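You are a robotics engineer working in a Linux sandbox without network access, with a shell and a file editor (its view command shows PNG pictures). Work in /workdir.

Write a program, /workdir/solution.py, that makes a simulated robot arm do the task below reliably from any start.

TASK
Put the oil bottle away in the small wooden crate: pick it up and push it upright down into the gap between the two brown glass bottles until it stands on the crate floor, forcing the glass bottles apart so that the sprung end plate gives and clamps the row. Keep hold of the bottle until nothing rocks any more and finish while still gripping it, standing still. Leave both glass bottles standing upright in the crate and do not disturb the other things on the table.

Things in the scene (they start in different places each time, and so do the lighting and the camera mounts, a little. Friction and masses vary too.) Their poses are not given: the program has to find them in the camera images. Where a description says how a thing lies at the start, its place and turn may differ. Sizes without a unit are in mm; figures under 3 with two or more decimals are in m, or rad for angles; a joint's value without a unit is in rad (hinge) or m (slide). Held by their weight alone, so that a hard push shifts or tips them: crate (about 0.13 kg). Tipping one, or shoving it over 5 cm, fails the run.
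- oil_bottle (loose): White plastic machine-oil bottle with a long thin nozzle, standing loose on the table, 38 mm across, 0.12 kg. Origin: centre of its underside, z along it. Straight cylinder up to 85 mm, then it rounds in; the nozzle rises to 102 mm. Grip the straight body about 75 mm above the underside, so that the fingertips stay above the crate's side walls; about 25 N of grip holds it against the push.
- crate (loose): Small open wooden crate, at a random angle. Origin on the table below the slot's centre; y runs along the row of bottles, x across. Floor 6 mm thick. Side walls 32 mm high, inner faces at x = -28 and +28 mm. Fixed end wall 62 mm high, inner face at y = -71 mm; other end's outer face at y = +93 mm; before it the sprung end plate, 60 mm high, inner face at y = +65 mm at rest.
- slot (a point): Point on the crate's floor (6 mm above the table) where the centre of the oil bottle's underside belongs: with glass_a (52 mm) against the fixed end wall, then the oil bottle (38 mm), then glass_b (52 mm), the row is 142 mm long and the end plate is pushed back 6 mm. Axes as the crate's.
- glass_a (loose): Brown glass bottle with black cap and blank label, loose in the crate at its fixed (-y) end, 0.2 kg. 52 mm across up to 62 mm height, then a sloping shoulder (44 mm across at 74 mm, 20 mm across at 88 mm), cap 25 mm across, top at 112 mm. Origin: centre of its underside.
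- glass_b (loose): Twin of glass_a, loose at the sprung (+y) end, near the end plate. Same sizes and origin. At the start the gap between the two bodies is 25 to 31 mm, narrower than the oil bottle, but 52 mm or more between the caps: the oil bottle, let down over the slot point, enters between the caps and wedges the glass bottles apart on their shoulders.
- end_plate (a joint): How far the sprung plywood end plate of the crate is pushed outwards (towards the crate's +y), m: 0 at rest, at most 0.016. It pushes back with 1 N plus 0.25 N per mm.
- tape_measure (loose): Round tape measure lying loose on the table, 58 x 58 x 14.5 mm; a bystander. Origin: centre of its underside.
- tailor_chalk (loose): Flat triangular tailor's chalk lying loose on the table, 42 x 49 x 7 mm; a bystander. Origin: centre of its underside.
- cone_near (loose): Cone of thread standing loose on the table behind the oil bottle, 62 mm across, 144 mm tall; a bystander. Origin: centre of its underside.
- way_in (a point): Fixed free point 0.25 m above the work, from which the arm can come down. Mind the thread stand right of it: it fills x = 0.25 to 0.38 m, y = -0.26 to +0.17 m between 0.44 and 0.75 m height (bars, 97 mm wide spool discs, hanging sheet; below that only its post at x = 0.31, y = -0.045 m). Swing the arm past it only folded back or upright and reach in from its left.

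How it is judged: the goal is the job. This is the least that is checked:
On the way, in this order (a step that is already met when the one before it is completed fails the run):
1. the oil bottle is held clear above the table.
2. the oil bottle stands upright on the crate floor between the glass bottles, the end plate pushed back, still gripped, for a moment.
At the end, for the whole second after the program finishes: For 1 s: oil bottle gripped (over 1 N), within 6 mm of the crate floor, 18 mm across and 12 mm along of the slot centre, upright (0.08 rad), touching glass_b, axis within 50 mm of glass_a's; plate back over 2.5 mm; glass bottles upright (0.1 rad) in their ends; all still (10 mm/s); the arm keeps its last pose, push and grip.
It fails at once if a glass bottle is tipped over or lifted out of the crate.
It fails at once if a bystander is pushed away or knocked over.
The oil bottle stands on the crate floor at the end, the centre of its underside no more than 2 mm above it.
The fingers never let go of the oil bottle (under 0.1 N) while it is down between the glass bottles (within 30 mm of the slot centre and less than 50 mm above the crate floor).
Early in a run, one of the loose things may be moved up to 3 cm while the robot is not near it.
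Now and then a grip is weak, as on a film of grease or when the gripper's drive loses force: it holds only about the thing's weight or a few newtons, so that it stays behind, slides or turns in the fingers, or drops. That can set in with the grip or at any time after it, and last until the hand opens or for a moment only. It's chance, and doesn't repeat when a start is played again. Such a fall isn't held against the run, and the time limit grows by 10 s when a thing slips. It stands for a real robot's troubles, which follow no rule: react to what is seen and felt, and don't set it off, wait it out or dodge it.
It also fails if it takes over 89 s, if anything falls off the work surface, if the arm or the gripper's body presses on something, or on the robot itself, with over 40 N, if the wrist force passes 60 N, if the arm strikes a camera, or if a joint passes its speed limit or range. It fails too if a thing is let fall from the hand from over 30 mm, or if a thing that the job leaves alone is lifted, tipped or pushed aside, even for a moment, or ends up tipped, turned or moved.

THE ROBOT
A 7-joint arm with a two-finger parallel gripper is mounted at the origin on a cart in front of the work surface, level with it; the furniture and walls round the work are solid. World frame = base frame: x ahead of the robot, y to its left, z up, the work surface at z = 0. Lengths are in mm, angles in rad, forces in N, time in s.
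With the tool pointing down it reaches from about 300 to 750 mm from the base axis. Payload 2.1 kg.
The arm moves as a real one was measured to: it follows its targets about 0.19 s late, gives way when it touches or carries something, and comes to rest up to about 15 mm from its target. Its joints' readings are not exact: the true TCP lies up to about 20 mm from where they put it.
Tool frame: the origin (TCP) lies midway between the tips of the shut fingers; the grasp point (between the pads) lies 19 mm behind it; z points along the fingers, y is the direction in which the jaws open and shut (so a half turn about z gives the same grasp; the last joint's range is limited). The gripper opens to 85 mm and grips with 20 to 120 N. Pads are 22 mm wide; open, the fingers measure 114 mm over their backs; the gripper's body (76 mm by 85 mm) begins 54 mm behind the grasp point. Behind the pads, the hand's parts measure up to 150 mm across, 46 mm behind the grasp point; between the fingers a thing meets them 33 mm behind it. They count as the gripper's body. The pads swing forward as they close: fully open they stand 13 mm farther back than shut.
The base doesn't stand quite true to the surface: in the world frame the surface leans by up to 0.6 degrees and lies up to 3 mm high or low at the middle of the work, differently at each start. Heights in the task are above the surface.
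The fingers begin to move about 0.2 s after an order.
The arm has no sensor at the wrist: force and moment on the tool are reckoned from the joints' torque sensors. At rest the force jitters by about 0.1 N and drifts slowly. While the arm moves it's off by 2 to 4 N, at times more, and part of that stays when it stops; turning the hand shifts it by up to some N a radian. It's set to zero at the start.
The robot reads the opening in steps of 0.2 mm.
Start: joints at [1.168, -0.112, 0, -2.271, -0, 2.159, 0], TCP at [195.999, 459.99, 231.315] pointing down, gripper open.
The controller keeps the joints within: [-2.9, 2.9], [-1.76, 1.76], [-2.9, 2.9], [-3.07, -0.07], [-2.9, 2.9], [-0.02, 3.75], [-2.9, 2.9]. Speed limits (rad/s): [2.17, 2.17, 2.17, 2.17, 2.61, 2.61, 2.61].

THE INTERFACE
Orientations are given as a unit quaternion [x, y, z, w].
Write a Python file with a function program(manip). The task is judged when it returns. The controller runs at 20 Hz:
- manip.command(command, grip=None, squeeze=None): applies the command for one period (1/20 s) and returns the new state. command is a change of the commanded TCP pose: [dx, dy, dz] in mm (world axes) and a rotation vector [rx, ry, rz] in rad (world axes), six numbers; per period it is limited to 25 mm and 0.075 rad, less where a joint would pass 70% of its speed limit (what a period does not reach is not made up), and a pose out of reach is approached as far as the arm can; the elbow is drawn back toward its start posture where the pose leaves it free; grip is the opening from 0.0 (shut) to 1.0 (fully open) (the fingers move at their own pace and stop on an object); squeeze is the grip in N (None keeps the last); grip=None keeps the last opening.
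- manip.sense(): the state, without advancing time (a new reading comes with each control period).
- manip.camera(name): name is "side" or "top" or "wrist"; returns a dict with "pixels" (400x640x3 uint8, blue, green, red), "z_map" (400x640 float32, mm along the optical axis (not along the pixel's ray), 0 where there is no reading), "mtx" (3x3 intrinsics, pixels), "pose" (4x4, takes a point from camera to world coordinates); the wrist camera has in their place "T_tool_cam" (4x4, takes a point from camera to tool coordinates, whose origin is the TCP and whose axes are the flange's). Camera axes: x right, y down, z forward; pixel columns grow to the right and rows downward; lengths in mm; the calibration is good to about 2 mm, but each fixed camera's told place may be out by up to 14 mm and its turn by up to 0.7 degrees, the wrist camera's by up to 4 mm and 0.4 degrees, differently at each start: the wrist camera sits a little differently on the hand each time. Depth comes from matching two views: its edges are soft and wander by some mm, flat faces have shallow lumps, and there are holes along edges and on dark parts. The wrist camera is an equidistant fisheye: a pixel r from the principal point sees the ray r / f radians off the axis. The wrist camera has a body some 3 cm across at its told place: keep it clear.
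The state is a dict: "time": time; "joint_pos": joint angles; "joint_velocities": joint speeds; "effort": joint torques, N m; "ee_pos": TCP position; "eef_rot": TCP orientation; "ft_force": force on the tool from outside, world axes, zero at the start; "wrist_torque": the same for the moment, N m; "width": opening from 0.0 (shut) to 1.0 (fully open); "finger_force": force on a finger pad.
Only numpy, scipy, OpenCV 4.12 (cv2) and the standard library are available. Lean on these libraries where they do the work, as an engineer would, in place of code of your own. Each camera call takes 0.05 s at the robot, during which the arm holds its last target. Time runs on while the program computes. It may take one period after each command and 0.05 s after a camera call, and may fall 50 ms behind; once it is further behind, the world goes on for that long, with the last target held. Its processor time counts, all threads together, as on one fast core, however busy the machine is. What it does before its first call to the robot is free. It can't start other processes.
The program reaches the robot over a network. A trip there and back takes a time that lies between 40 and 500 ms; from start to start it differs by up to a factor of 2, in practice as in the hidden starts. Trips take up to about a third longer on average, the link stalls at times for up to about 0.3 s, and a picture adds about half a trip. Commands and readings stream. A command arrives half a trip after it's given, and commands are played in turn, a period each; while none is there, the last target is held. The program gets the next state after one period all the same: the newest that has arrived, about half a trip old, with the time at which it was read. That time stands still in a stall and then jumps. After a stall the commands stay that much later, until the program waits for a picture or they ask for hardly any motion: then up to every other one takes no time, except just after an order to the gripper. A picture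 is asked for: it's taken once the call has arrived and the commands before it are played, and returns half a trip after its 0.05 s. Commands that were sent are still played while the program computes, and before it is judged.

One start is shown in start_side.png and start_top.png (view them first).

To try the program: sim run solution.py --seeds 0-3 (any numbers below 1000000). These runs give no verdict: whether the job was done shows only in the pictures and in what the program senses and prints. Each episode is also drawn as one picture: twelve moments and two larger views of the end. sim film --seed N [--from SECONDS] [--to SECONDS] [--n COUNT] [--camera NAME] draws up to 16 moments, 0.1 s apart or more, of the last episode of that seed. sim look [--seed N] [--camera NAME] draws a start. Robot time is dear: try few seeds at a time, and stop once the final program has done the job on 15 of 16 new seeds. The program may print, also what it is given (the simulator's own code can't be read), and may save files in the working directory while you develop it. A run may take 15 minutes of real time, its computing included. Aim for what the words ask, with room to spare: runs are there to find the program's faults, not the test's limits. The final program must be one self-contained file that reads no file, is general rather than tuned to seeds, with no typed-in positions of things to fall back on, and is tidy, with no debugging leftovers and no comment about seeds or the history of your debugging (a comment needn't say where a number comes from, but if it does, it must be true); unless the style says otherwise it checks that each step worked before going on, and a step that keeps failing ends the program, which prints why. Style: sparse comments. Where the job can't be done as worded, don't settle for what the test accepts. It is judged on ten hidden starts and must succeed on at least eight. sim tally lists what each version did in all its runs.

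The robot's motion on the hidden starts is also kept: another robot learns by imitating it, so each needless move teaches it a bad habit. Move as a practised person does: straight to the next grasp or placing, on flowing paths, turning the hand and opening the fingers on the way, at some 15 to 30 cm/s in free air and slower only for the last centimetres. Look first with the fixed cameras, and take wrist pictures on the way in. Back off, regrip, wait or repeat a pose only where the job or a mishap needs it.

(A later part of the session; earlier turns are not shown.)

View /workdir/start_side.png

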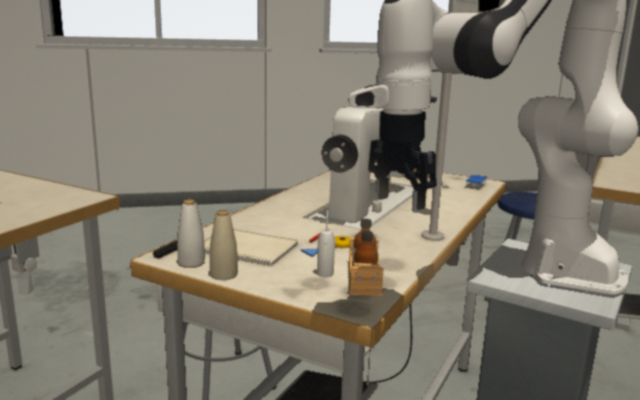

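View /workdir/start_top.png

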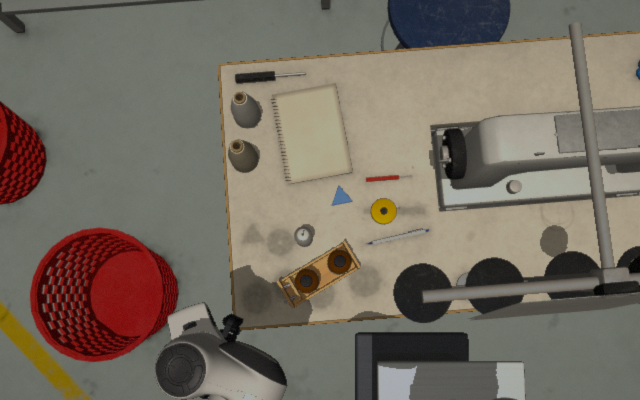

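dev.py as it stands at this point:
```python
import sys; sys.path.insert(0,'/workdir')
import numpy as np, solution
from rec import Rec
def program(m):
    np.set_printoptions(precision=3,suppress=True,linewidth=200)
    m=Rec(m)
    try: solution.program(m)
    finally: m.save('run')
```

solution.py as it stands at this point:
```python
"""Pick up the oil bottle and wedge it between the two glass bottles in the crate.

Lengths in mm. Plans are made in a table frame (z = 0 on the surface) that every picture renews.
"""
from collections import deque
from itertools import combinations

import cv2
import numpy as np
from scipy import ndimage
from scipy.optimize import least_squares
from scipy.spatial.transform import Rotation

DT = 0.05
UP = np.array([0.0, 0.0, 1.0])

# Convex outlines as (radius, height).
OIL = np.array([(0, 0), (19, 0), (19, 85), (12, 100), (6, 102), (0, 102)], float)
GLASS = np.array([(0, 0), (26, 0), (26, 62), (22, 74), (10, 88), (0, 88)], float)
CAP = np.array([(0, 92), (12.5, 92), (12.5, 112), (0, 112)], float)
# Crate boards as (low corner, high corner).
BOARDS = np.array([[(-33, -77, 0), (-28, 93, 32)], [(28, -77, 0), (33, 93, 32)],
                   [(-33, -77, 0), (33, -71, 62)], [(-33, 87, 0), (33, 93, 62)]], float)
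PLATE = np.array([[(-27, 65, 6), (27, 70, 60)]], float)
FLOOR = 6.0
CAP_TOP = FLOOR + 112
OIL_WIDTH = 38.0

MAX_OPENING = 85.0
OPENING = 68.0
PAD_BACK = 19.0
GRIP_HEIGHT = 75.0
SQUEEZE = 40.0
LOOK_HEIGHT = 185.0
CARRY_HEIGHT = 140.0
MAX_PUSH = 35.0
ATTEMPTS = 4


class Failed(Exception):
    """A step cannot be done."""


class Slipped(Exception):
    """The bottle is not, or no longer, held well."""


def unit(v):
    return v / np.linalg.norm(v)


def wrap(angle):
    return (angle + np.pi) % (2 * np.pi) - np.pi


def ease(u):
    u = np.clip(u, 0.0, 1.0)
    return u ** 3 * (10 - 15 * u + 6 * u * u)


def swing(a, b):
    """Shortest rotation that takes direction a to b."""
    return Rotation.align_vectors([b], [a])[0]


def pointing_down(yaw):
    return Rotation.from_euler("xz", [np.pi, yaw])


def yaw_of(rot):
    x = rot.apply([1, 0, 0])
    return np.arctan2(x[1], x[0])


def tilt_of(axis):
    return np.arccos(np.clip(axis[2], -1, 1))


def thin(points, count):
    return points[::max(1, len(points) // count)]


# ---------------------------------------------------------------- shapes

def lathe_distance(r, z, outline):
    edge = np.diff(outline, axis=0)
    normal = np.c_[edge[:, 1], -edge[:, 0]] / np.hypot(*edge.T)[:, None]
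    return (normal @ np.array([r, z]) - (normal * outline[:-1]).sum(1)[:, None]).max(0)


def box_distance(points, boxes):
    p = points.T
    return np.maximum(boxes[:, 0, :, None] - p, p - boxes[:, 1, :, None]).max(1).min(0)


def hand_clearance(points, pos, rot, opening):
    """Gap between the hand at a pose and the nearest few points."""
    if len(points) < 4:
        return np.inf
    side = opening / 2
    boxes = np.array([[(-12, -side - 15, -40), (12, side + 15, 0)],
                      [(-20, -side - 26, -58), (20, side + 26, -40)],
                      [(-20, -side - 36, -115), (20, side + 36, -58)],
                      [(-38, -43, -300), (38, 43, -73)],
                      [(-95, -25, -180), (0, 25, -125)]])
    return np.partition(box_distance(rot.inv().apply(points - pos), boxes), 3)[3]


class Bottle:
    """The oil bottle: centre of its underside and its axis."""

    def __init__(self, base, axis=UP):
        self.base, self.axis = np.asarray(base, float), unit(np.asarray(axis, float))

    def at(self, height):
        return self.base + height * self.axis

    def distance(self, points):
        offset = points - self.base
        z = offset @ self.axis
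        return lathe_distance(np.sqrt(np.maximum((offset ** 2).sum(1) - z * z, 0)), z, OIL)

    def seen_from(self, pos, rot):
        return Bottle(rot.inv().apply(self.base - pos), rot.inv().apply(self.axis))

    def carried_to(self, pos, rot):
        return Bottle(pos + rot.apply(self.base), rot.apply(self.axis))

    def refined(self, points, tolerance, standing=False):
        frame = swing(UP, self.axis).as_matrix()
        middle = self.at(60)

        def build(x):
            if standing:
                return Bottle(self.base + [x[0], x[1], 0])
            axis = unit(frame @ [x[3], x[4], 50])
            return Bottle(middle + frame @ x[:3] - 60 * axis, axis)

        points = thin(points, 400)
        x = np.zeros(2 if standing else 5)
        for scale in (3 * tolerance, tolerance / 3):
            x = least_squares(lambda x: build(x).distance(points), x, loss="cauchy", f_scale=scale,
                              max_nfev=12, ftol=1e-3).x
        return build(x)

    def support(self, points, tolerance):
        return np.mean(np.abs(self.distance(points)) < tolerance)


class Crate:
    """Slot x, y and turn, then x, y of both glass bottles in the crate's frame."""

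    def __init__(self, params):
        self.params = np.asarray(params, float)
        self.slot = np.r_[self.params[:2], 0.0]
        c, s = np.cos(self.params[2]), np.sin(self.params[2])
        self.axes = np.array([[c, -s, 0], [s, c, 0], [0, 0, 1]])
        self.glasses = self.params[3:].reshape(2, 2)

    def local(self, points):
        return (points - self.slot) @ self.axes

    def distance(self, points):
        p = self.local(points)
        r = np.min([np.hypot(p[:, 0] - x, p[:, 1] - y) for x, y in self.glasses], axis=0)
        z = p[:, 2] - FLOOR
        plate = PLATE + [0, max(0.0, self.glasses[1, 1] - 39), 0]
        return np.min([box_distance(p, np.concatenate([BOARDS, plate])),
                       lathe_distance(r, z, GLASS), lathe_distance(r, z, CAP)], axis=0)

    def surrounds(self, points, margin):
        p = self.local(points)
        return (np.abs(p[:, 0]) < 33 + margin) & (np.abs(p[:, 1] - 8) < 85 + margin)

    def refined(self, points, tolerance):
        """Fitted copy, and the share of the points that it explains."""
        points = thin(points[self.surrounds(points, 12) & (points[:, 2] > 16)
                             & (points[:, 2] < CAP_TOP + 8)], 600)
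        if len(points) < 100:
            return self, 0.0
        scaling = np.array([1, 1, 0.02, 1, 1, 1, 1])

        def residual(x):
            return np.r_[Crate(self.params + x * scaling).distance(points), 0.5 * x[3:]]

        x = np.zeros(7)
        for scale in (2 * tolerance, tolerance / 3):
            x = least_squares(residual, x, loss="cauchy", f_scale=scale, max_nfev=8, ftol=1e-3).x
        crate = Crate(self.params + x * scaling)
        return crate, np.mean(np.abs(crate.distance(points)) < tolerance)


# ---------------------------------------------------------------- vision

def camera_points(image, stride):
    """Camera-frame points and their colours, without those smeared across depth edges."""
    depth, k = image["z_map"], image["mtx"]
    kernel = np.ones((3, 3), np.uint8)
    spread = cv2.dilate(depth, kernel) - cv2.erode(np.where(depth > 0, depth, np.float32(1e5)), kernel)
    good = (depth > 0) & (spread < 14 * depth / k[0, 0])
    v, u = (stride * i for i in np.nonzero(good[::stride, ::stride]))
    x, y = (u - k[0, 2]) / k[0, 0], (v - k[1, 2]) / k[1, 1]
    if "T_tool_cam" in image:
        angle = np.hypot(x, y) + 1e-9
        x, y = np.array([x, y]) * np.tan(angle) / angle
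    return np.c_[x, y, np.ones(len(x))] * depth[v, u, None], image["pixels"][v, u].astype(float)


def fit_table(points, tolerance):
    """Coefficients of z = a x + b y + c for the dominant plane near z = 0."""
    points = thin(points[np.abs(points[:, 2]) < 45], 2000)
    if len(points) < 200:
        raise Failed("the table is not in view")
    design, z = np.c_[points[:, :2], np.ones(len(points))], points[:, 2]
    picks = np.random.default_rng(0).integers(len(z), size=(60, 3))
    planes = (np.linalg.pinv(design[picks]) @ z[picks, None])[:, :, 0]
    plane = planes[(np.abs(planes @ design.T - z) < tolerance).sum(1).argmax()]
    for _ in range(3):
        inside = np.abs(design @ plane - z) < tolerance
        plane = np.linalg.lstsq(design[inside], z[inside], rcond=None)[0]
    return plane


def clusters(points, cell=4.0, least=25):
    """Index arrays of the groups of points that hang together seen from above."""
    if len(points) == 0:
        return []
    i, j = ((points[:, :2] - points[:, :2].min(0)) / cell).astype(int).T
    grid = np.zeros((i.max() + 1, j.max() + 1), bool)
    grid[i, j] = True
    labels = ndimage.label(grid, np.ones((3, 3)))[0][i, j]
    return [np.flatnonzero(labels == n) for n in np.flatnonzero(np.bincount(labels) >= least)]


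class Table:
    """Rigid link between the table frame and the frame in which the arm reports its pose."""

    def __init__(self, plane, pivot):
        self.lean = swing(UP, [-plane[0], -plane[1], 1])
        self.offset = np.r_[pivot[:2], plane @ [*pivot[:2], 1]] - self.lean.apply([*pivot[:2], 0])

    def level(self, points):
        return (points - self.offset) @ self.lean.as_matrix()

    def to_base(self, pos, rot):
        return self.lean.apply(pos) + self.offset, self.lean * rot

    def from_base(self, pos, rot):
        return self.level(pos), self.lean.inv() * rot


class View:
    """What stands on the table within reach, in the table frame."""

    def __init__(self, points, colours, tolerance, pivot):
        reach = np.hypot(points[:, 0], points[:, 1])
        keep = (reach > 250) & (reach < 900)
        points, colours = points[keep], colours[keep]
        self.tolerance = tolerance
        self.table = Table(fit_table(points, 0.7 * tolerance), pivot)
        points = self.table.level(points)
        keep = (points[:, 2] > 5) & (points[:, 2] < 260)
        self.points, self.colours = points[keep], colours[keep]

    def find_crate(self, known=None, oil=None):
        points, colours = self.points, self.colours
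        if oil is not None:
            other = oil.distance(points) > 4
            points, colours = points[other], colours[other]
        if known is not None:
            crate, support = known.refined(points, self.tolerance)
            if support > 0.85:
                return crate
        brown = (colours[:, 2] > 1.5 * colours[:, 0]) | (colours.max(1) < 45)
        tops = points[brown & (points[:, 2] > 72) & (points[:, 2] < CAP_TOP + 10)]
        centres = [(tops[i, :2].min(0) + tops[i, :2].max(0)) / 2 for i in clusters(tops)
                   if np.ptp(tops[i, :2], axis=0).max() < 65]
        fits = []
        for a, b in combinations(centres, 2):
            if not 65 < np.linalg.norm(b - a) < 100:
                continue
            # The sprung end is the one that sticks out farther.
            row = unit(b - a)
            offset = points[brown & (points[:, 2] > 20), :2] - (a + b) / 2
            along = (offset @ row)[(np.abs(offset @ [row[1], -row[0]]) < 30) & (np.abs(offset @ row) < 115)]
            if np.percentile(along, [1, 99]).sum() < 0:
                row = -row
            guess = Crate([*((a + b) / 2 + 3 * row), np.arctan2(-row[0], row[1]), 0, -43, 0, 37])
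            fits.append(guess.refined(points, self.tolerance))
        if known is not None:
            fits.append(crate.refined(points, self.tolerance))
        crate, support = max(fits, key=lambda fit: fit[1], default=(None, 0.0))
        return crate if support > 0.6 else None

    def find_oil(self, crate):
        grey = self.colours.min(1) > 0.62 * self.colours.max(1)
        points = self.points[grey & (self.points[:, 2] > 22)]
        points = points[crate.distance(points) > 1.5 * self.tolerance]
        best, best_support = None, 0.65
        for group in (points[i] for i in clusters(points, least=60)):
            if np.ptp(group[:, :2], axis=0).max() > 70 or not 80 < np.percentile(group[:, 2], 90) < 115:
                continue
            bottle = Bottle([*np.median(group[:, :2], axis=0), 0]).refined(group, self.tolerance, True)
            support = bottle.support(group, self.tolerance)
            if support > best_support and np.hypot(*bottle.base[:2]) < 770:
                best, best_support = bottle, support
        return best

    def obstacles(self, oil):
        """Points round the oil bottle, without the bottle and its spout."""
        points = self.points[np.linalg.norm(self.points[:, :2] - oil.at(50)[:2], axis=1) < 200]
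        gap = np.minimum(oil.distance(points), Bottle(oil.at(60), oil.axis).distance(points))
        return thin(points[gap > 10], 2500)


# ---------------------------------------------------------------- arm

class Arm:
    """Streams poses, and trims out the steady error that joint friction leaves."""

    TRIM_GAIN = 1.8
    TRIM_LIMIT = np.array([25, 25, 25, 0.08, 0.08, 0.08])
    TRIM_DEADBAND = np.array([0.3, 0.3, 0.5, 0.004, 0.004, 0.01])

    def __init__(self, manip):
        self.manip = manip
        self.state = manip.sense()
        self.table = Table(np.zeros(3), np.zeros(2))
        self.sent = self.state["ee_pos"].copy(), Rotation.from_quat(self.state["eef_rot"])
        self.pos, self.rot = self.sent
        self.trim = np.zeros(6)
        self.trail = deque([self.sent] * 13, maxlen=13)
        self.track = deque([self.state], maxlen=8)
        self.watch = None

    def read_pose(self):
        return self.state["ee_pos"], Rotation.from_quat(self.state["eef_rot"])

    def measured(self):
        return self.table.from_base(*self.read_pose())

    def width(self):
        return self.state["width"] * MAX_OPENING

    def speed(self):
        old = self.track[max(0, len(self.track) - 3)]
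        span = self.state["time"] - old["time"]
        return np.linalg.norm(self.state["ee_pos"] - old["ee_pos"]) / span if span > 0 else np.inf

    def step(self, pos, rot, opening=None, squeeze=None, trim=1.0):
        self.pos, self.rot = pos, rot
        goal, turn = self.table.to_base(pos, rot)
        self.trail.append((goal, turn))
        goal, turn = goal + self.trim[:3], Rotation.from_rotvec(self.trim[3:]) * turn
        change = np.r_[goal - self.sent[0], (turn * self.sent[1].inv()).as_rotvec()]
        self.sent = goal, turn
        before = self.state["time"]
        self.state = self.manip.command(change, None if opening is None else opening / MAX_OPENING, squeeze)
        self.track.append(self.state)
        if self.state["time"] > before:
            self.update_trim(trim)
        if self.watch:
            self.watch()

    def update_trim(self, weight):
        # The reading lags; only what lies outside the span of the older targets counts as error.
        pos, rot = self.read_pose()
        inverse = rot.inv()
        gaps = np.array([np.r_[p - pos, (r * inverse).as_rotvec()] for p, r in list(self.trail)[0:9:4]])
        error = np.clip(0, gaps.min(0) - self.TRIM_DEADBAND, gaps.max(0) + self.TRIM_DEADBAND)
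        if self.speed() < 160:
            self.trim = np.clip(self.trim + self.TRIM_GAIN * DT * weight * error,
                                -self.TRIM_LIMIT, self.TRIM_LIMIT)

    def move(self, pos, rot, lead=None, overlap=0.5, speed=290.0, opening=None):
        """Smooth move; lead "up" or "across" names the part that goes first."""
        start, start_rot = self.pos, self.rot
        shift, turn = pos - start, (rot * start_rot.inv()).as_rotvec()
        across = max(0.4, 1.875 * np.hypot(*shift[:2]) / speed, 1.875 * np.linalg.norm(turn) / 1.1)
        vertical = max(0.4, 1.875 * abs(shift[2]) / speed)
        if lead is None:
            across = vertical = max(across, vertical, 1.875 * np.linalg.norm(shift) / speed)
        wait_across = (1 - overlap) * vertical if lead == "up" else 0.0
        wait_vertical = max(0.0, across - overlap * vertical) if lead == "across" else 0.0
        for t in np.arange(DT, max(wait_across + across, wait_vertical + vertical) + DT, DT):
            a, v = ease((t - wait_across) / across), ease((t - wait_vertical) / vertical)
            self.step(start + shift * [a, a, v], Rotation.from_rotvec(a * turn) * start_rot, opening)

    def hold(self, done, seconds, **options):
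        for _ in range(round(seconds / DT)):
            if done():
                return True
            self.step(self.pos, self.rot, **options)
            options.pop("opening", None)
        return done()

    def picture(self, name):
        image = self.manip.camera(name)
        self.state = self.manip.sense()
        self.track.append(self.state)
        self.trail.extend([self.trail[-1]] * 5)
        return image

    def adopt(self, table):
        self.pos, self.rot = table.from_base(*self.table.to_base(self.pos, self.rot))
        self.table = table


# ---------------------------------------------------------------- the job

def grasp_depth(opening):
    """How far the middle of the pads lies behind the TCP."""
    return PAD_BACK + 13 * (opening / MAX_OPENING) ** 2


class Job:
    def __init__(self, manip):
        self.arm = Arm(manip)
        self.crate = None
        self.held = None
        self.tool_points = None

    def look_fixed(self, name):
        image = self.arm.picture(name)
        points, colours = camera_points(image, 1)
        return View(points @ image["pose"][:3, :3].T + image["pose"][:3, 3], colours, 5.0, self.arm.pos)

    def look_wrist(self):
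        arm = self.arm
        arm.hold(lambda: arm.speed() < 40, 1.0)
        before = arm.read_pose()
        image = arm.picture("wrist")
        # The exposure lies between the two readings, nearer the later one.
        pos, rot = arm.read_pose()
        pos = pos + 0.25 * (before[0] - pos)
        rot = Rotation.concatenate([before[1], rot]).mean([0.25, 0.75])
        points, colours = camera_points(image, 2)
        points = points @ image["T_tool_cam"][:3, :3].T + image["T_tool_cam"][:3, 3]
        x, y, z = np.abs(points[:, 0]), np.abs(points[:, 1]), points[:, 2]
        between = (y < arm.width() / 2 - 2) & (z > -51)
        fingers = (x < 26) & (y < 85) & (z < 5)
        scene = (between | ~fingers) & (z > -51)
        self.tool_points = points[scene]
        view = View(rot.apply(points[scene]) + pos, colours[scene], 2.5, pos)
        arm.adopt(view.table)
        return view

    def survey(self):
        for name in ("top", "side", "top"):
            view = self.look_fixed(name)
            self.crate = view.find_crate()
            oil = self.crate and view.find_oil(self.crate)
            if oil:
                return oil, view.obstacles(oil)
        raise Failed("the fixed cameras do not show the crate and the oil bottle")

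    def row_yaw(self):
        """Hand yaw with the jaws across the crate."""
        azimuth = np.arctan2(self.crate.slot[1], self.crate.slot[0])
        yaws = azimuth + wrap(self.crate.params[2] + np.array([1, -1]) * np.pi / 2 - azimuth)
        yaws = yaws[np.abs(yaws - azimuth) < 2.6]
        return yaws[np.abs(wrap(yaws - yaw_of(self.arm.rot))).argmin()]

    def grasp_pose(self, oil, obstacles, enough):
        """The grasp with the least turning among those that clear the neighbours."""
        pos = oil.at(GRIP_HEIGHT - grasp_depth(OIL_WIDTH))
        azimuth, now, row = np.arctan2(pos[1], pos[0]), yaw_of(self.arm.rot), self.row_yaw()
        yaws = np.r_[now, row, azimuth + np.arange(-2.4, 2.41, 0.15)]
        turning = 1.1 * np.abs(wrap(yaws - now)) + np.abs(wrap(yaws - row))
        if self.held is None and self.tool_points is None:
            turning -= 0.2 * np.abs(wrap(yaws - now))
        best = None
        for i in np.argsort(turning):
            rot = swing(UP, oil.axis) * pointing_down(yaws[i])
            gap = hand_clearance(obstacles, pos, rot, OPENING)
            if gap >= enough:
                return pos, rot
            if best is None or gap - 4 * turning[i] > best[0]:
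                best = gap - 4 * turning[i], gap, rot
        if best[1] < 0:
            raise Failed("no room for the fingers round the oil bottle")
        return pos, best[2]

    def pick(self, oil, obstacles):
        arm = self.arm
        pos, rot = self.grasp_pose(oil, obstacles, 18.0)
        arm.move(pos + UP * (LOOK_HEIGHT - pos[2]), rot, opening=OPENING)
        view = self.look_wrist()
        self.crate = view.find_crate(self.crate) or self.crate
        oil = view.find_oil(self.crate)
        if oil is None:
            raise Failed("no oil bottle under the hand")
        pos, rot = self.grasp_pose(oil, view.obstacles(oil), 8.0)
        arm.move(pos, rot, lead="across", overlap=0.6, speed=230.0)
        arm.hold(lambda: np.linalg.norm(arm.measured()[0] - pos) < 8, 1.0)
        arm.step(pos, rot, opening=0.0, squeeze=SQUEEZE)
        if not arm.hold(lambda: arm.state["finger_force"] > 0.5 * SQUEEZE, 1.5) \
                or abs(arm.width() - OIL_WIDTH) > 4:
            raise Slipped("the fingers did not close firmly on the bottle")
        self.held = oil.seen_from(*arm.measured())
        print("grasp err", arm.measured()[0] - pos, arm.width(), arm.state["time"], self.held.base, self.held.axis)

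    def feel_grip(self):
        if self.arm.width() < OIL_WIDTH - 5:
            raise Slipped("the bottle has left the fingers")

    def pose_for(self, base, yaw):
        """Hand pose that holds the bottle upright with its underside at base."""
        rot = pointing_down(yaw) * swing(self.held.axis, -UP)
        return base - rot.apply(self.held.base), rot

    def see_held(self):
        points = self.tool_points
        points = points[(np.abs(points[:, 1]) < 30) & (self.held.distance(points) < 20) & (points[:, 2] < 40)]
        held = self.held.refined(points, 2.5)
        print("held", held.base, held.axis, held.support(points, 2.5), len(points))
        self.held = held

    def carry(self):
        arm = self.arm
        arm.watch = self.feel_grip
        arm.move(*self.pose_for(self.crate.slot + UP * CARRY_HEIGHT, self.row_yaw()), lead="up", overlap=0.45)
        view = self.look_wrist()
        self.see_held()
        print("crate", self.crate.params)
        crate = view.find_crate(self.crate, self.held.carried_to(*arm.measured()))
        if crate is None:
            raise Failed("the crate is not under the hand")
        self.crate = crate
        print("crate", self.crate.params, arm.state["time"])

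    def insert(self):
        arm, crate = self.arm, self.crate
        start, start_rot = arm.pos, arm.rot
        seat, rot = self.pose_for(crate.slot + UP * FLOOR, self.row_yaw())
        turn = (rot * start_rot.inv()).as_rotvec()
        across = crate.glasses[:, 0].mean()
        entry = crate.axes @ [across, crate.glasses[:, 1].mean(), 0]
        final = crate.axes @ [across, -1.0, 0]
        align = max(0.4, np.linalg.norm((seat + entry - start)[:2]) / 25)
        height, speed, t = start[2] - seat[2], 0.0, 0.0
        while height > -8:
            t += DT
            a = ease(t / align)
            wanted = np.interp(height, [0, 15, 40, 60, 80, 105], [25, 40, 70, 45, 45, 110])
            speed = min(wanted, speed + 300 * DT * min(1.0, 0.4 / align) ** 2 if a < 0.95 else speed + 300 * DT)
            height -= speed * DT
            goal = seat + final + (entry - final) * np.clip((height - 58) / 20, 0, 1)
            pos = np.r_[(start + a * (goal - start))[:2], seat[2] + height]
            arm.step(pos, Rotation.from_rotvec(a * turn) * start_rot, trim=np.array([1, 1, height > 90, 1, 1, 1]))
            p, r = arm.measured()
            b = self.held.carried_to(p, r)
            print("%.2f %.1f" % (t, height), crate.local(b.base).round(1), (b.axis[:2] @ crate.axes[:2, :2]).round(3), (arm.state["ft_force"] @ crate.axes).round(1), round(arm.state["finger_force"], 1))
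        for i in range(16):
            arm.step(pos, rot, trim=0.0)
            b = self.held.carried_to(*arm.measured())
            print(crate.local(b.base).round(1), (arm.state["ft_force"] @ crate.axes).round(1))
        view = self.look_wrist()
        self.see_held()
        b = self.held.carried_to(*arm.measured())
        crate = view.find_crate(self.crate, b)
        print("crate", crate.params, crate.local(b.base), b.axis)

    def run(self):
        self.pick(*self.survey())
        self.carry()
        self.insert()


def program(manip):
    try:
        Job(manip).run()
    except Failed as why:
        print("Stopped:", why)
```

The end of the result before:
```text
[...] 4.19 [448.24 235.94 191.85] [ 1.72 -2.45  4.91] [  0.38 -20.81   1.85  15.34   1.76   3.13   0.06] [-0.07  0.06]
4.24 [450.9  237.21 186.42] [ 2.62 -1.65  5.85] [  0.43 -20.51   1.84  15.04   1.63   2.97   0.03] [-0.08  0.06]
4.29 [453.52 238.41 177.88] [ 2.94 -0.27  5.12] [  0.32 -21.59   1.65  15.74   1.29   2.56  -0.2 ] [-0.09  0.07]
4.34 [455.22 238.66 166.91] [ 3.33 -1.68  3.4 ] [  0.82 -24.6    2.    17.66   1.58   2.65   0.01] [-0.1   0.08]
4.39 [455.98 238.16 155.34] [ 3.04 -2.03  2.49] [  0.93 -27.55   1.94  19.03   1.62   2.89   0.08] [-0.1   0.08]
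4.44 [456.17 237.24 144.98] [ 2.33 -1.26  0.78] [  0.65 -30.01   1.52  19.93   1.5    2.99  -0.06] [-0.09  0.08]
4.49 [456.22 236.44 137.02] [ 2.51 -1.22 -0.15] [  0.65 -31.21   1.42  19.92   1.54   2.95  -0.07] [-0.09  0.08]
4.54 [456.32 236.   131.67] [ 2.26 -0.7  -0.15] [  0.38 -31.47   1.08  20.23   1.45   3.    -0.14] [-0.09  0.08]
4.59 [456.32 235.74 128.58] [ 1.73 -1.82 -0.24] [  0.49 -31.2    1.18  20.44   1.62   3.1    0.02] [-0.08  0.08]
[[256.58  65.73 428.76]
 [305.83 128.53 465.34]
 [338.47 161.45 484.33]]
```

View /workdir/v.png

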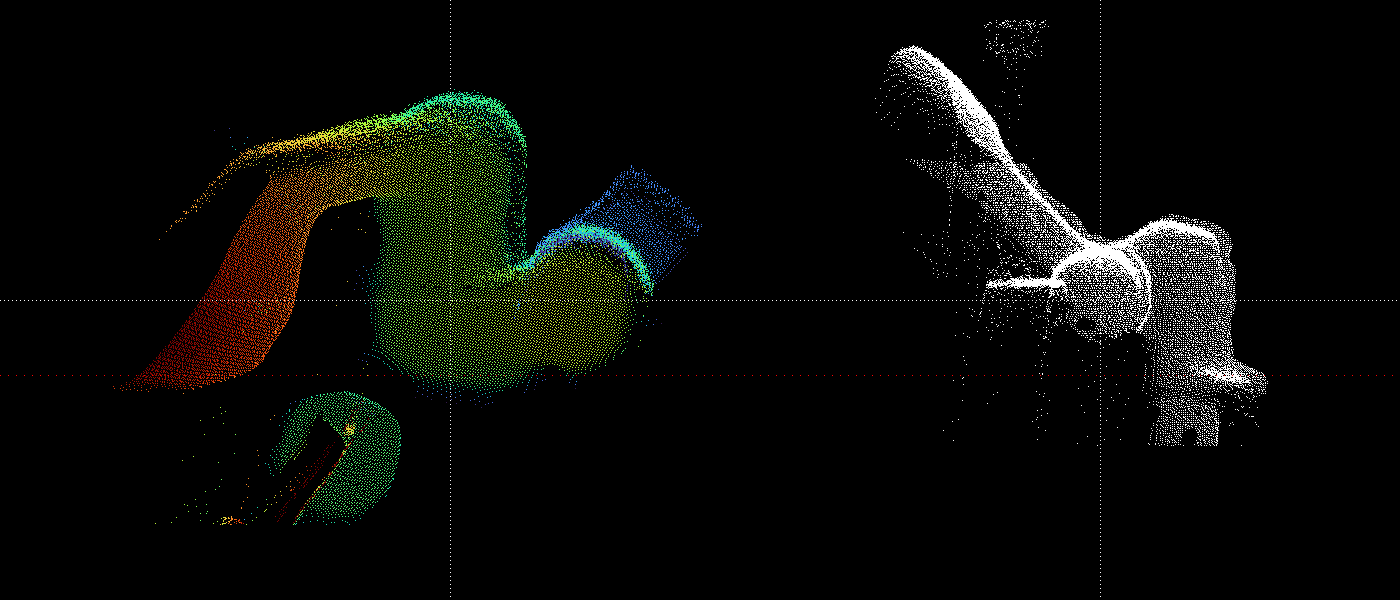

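```bash
cd /workdir; python3 - <<'E'
s=open('solution.py').read()
a=s.index('class Table:');b=s.index('class View:')
s=s[:a]+'''class Table:
    """Link between the table frame and the frame in which the arm reports its pose.

    The arm reports its displacements well but the hand's lean poorly, so poses are only shifted
    in height, while orientations and camera points are turned about the hand.
    """

    def __init__(self, plane, hand):
        self.hand = hand
        self.lean = swing(UP, [-plane[0], -plane[1], 1])
        self.rise = UP * (plane @ [*hand[:2], 1])

    def level(self, points):
        return (points - self.hand) @ self.lean.as_matrix() + self.hand - self.rise

    def to_base(self, pos, rot):
        return pos + self.rise, self.lean * rot

    def from_base(self, pos, rot):
        return pos - self.rise, self.lean.inv() * rot


'''+s[b:]
s=s.replace("Table(np.zeros(3), np.zeros(2))","Table(np.zeros(3), np.zeros(3))")
s=s.replace("colours, 5.0, self.arm.pos)","colours, 5.0, self.arm.pos * [1, 1, 0])")
s=s.replace('''        self.tool_points = points[scene]
''','''        self.tool_points = points[scene & grey(colours)]
        self.seen_at = pos, rot
''').replace("        self.tool_points = None\n","        self.tool_points = self.seen_at = None\n")
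s=s.replace('''        grey = self.colours.min(1) > 0.62 * self.colours.max(1)
        points = self.points[grey & ''','''        points = self.points[grey(self.colours) & ''')
s=s.replace('''def clusters(''','''def grey(colours):
    return colours.min(1) > np.maximum(0.62 * colours.max(1), 32)


def clusters(''')
s=s.replace('''    def refined(self, points, tolerance, standing=False):
        frame''','''    def refined(self, points, tolerance, freedoms=5):
        """Fitted copy: shifted across its axis (2), also along it (3), also tilted (5)."""
        frame''').replace('''            if standing:
                return Bottle(self.base + [x[0], x[1], 0])
''','''            x = np.pad(x, (0, 5 - freedoms))
''').replace("np.zeros(2 if standing else 5)","np.zeros(freedoms)").replace("self.tolerance, True)","self.tolerance, 2)")
a=s.index('    def see_held')
s=s[:a]+'''    def see_held(self, freedoms):
        """Measure the bottle in the hand from the last wrist picture; returns it in the table frame."""
        points = self.tool_points
        points = points[(np.abs(points[:, 1]) < 26) & (np.abs(points[:, 0]) < 50) & (points[:, 2] < 45)]
        if len(points) < 150:
            raise Slipped("the bottle is not seen in the hand")
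        held = self.held.refined(points, 2.5, freedoms)
        print("held", held.base, held.axis, held.support(points, 2.5), len(points))
        if held.support(points, 2.5) < 0.6:
            raise Slipped("the bottle has turned in the hand")
        self.held = held
        return held.carried_to(*self.arm.table.from_base(*self.seen_at))

    def see_crate(self, view, oil):
        crate = view.find_crate(self.crate, oil)
        if crate is None:
            raise Failed("the crate and its glass bottles are not under the hand")
        self.crate = crate
        print("crate", crate.params, crate.local(oil.base), oil.axis, self.arm.state["time"])

    def carry(self):
        arm = self.arm
        arm.watch = self.feel_grip
        arm.move(*self.pose_for(self.crate.slot + UP * CARRY_HEIGHT, self.row_yaw()), lead="up", overlap=0.45)
        view = self.look_wrist()
        self.see_crate(view, self.see_held(5))

    def insert(self):
        """Down between the caps, through the shoulders, and on until the floor stops the hand."""
        arm, crate = self.arm, self.crate
        start, start_rot = arm.pos, arm.rot
        across, along = crate.glasses.mean(0)
        seat, rot = self.pose_for(crate.slot + crate.axes @ [across, 0, FLOOR], self.row_yaw())
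        entry = crate.axes @ [0, along, 0]
        turn = (rot * start_rot.inv()).as_rotvec()
        align = max(0.4, np.linalg.norm((seat + entry - start)[:2]) / 25)
        rest_force = arm.state["ft_force"][2]
        height, speed = start[2] - seat[2], 0.0
        for t in np.arange(DT, 10.0, DT):
            a = ease(t / align)
            reached = arm.measured()[0][2] - seat[2]
            if height <= reached - PRELOAD + 1 and height < 1 - PRELOAD and arm.speed() < 4:
                return
            if arm.state["ft_force"][2] - rest_force > MAX_PUSH:
                raise Failed("the bottle is jammed")
            push_off = 300 if a > 0.9 else 300 * (0.4 / align) ** 2
            speed = min(speed + push_off * DT, np.interp(height, *DESCENT))
            height = min(height, max(height - speed * DT, min(reached, 0) - PRELOAD))
            goal = seat + entry * np.clip((height - 58) / 20, 0, 1)
            pos = np.r_[(start + a * (goal - start))[:2], seat[2] + height]
            trim = np.array([1, 1, height > 90, 1, 1, 1]) * (reached > 5)
            arm.step(pos, Rotation.from_rotvec(a * turn) * start_rot, trim=trim)
            if round(t / DT) % 6 == 0:
                b = self.held.carried_to(*arm.measured())
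                print("%.2f %.1f" % (t, height), crate.local(b.base).round(1), (arm.trim[:3] @ crate.axes).round(1), (arm.state["ft_force"] @ crate.axes).round(1), round(arm.state["finger_force"], 1))
        raise Failed("the hand does not come to rest")

    def confirm(self):
        """Check the seat in a picture, and press or shift the bottle home if it is not there yet."""
        arm = self.arm
        for _ in range(ATTEMPTS):
            view = self.look_wrist()
            oil = self.see_held(3)
            self.see_crate(view, oil)
            x, y, z = self.crate.local(oil.base) - [0, 0, FLOOR]
            if z < 1.5 and abs(x) < 8 and abs(y) < 3.5 and tilt_of(oil.axis) < 0.06:
                return
            goal = arm.pos - self.crate.axes @ [x, y, 8.0 * (z >= 1.5)]
            arm.move(goal, swing(oil.axis, UP) * arm.rot, speed=30.0, trim=0.0)
            arm.hold(lambda: False, 0.5, trim=0.0)
        raise Failed("the bottle does not seat in the slot")

    def recover(self):
        arm = self.arm
        arm.watch = self.held = None
        arm.step(arm.pos, arm.rot, opening=OPENING)
        arm.hold(lambda: arm.width() > OPENING - 10, 1.0)
        arm.move(np.r_[arm.pos[:2], max(arm.pos[2], LOOK_HEIGHT + 30)], arm.rot)
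        view = self.look_wrist()
        self.crate = view.find_crate(self.crate) or self.crate
        oil = view.find_oil(self.crate)
        if oil is None:
            arm.picture("top"); arm.picture("side")
            raise Failed("lost")
        return oil, view.obstacles(oil)

    def run(self):
        found = self.survey()
        for _ in range(ATTEMPTS):
            try:
                self.pick(*found)
                self.carry()
                self.insert()
                self.confirm()
                return
            except Slipped as why:
                print("Slip:", why, self.arm.state["time"])
                found = self.recover()
        raise Failed("the bottle keeps slipping")


def program(manip):
    try:
        Job(manip).run()
        print("Done: the oil bottle stands clamped in the slot.")
    except Failed as why:
        print("Stopped:", why)
'''
s=s.replace('MAX_PUSH = 35.0\n','MAX_PUSH = 30.0\nPRELOAD = 11.0\n# Speed of the way down (mm/s) by height over the crate floor.\nDESCENT = [0, 15, 40, 60, 80, 105], [30, 45, 70, 45, 45, 110]\n')
s=s.replace("speed=290.0, opening=None):","speed=290.0, opening=None, trim=1.0):").replace("* start_rot, opening)","* start_rot, opening,\n                      trim=trim)")
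s=s.replace("arm.hold(lambda: arm.speed() < 40, 1.0)","arm.hold(lambda: arm.speed() < 40, 1.0, trim=0.0)")
s=s.replace('print("grasp err", arm.measured()[0] - pos,','print("grasp err", arm.measured()[0] - pos, "trim", arm.trim,')
s=s.replace("TRIM_GAIN = 1.8","TRIM_GAIN = 1.5")
open('solution.py','w').write(s)
E
sim run dev.py --seeds 1-4
```

```text
seed 1: ran (12.54 s, 0.28 s of it while the program computed)
  peaks (forces smoothed over 0.04 s; joint_speed as a share of its limit): {'wrist_N': 7.8, 'joint_speed': 0.53}
  printed:
    grasp err [-1.206  2.868 -0.372] trim [ 1.912  3.652  0.375  0.002 -0.006  0.005] 36.53208430913349 5.0333 [-3.029 -2.25  52.987] [ 0.023 -0.006 -1.   ]
    held [-2.018  3.461 53.181] [ 0.025 -0.004 -1.   ] 0.9990982867448152 2218
    crate [444.668 283.87    1.082  -1.645 -43.013  -0.589  36.051] [ 10.813  12.754 139.13 ] [-0.001  0.012  1.   ] 7.3167
    0.30 132.4 [ 10.7  12.8 138.9] [0.3 0.1 1.2] [11.   0.8 -1.2] 40.2
    0.60 124.1 [  9.2  10.4 137.3] [0.2 0.3 1.4] [10.5  1.  -0. ] 40.2
    0.90 101.7 [  1.8   1.3 131.4] [0.2 0.3 1.4] [10.1  2.6  0.5] 40.2
    1.20 79.6 [ -3.5  -4.4 116.2] [0.5 0.5 1.4] [8.7 2.2 0.7] 40.2
    1.50 66.1 [-5.3 -4.4 89.5] [1.8 0.8 1.4] [8.9 3.3 0.7] 40.2
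    1.80 52.0 [-3.8 -2.6 76.1] [2.7 1.2 1.4] [8.2 1.8 1. ] 40.2
    2.10 33.1 [-1.4 -0.6 65.4] [2.8 1.3 1.4] [8.4 2.6 2.6] 40.4
    2.40 16.4 [-1.3  0.4 47.7] [2.8 1.2 1.4] [8.8 3.9 2.3] 40.3
    2.70 4.1 [-1.8  0.6 28.5] [2.9 0.9 1.4] [8.2 2.9 0.7] 40.3
    3.00 -5.3 [-1.5  0.7 16.1] [3.1 0.7 1.4] [8.3 1.9 0.9] 40.3
    3.30 -11.0 [-1.2  0.8  6.3] [3.1 0.6 1.4] [9.1 2.1 0.8] 40.3
    held [-2.157  3.492 53.174] [ 0.025 -0.004 -1.   ] 0.9980211081794196 1516
    crate [444.241 284.828   1.076  -0.871 -44.547   1.645  44.602] [-1.623 -0.444  6.058] [-0.002  0.004  1.   ] 11.1083
    Done: the oil bottle stands clamped in the slot.
    /workdir/d/run_1799213748646_1817.pkl
seed 2: ran (12.93 s, 0.28 s of it while the program computed)
  peaks (forces smoothed over 0.04 s; joint_speed as a share of its limit): {'wrist_N': 8.36, 'joint_speed': 0.38}
  printed:
    grasp err [-0.483  1.621 -1.063] trim [ 0.877  2.423  0.35   0.003 -0.005  0.   ] 36.77892271662763 4.9833 [-0.161  2.147 52.321] [-0.013 -0.013 -1.   ]
    held [ 2.68   0.515 52.678] [-0.012 -0.007 -1.   ] 1.0 2149
    crate [370.383 327.583   0.374   0.093 -42.399   0.06   36.793] [  0.299  -2.229 143.122] [0.014 0.007 1.   ] 7.9917
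    0.30 122.1 [ -0.   -2.2 143.1] [-0.9 -0.5  1.7] [ 1.1  1.  -2. ] 40.2
    0.60 91.2 [ -0.4  -2.5 135.6] [-1.  -0.7  1.7] [ 0.2 -0.3 -0.1] 40.2
    0.90 74.5 [ -2.9  -3.8 107.9] [-0.4 -0.5  1.7] [ 2.  -0.2 -1.4] 40.2
    1.20 61.0 [-2.9 -4.2 86.2] [0.8 0.1 1.7] [ 0.3 -0.5 -1.1] 40.2
    1.50 45.6 [-0.7 -0.7 74.9] [1.2 0.3 1.7] [-0.9 -0.5  1. ] 40.2
    1.80 26.3 [ 2.1  0.9 64.3] [1.1 0.2 1.7] [-0.4  1.   3.8] 40.4
    2.10 11.4 [ 1.3  1.5 44. ] [ 0.6 -0.2  1.7] [0.9 0.6 0.1] 40.3
    2.40 0.4 [ 1.9  2.  27.1] [ 0.2 -0.9  1.7] [1.1 0.6 0.3] 40.3
    2.70 -8.6 [ 2.2  2.2 15.7] [-0.4 -1.7  1.7] [1.6 1.2 0.5] 40.3
    3.00 -11.0 [2.2 2.5 6.9] [-0.8 -2.3  1.7] [1.3 0.7 0.7] 40.3
    held [ 2.691  0.519 52.584] [-0.012 -0.007 -1.   ] 0.999340804218853 1517
    crate [369.702 330.918   0.392  -1.79  -45.374   0.142  43.63 ] [ 1.855 -1.114  6.111] [-0.009 -0.002  1.   ] 11.5
    Done: the oil bottle stands clamped in the slot.
    /workdir/d/run_1799213748618_1819.pkl
seed 3: ran (11.88 s, 0.23 s of it while the program computed)
  peaks (forces smoothed over 0.04 s; joint_speed as a share of its limit): {'wrist_N': 10.15, 'joint_speed': 0.57}
  printed:
    grasp err [ 0.173  0.87  -0.251] trim [0.82  3.773 0.365 0.01  0.001 0.   ] 36.53208430913349 4.5917 [-0.627 -0.058 53.155] [ 0.002 -0.012 -1.   ]
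    held [-1.334  1.286 53.241] [ 0.001 -0.01  -1.   ] 1.0 2156
    crate [347.117 299.926   0.799  -1.899 -40.952   1.261  37.5  ] [  2.841   2.639 142.324] [0.023 0.    1.   ] 7.025
    0.30 122.3 [  2.9   2.5 142.2] [ 0.7 -0.2  0.8] [-0.3  2.3 -1. ] 40.4
    0.60 91.4 [  1.1   1.8 133.9] [-0.1 -1.   0.8] [-1.1  1.4 -0.6] 40.4
    0.90 74.6 [ -1.6   0.7 110.9] [ 0.2 -1.7  0.8] [-1.7  0.7 -1.8] 40.4
    1.20 61.1 [-3.3 -0.5 86.6] [ 1.2 -2.3  0.8] [-2.7  1.  -3.1] 40.4
    1.50 45.7 [-1.9 -0.6 74.9] [ 1.8 -2.4  0.8] [-3.   1.1 -2.6] 40.4
    1.80 26.4 [ 0.5  1.4 63.8] [ 1.8 -2.5  0.8] [-2.1  3.3 -0.5] 40.6
    2.10 11.5 [-0.1  2.2 44.2] [ 1.6 -3.1  0.8] [-1.2  3.4 -1.3] 40.5
    2.40 0.5 [-0.4  2.3 26.6] [ 1.7 -3.9  0.8] [-2.8  4.4 -1.3] 40.5
    2.70 -8.5 [-0.   1.7 14.3] [ 1.7 -4.6  0.8] [-2.3  3.8 -0.2] 40.5
    3.00 -11.0 [0.2 0.5 5. ] [ 1.7 -4.8  0.8] [-1.8  4.2  0.3] 40.5
    held [-1.405  1.164 53.119] [ 0.001 -0.01  -1.   ] 1.0 1598
    crate [348.863 302.899   0.799   0.135 -44.538   3.266  43.713] [-2.842 -0.795  5.864] [-0.006  0.002  1.   ] 10.45
    Done: the oil bottle stands clamped in the slot.
    /workdir/d/run_1799213746780_1821.pkl
seed 4: ran (14.02 s, 0.3 s of it while the program computed)
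  peaks (forces smoothed over 0.04 s; joint_speed as a share of its limit): {'wrist_N': 6.25, 'joint_speed': 0.42}
  printed:
    grasp err [1.169 0.733 5.649] trim [ 1.074  3.197 -4.65   0.    -0.015 -0.003] 38.01311475409836 5.1417 [-0.673  0.369 59.062] [-0.012 -0.006 -1.   ]
    held [12.049 14.204 56.751] [ 0.014 -0.195 -0.981] 1.0 1856
    crate [409.935 305.387   0.378   0.741 -44.898   1.688  35.753] [  5.496   9.268 145.365] [-0.182 -0.024  0.983] 8.8333
    0.30 129.9 [  5.    9.  145.3] [-3.6 -2.9  3.9] [ 6.7 -0.8 -1.7] 36.7
    0.60 108.8 [  0.7   0.6 142.3] [-2.1 -3.5  3.7] [ 4.8 -0.9  0.2] 36.6
    0.90 82.9 [ -0.9 -13.9 124.9] [-0.4 -1.1  3.7] [ 6.2 -4.6  0.5] 36.7
    1.20 69.0 [ -4.8 -14.8  95.5] [1.9 2.8 3.7] [ 4.3 -2.4 -0.4] 36.6
    1.50 55.4 [-2.7 -9.8 81.6] [3.8 5.7 3.7] [ 2.9 -2.7  1.3] 36.7
    1.80 37.5 [-1.1 -3.4 69.9] [4.7 6.2 3.7] [ 2.9 -2.6  2.6] 37.0
    2.10 19.7 [ 1.6 -1.  56.2] [4.9 6.4 3.7] [ 3.6 -2.2  2.5] 36.8
    2.40 6.5 [ 2.7 -0.8 36.1] [4.6 6.5 3.7] [ 3.4 -2.3  2.1] 37.0
    2.70 -3.3 [ 3.5 -1.5 21.7] [3.8 6.8 3.7] [ 4.  -2.7  1.7] 37.1
    3.00 -11.0 [ 4.4 -1.7 11.7] [2.6 7.3 3.7] [ 5.4 -3.9  1.6] 37.1
    3.30 -12.6 [ 4.4 -1.9  4.4] [2.4 7.4 3.7] [ 5.2 -3.9  5.7] 37.1
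    held [11.918 14.107 56.507] [ 0.014 -0.195 -0.981] 0.9919028340080972 1235
    crate [409.749 303.877   0.4     1.992 -45.211   0.792  36.16 ] [ 5.057 -0.856  6.117] [-0.     0.007  1.   ] 12.5833
    Done: the oil bottle stands clamped in the slot.
    /workdir/d/run_1799213751092_1823.pkl
seed 1 drawn, picture: /workdir/pics/film_30_1.png
seed 2 drawn, picture: /workdir/pics/film_30_2.png
seed 3 drawn, picture: /workdir/pics/film_30_3.png
seed 4 drawn, picture: /workdir/pics/film_30_4.png
4 run
```

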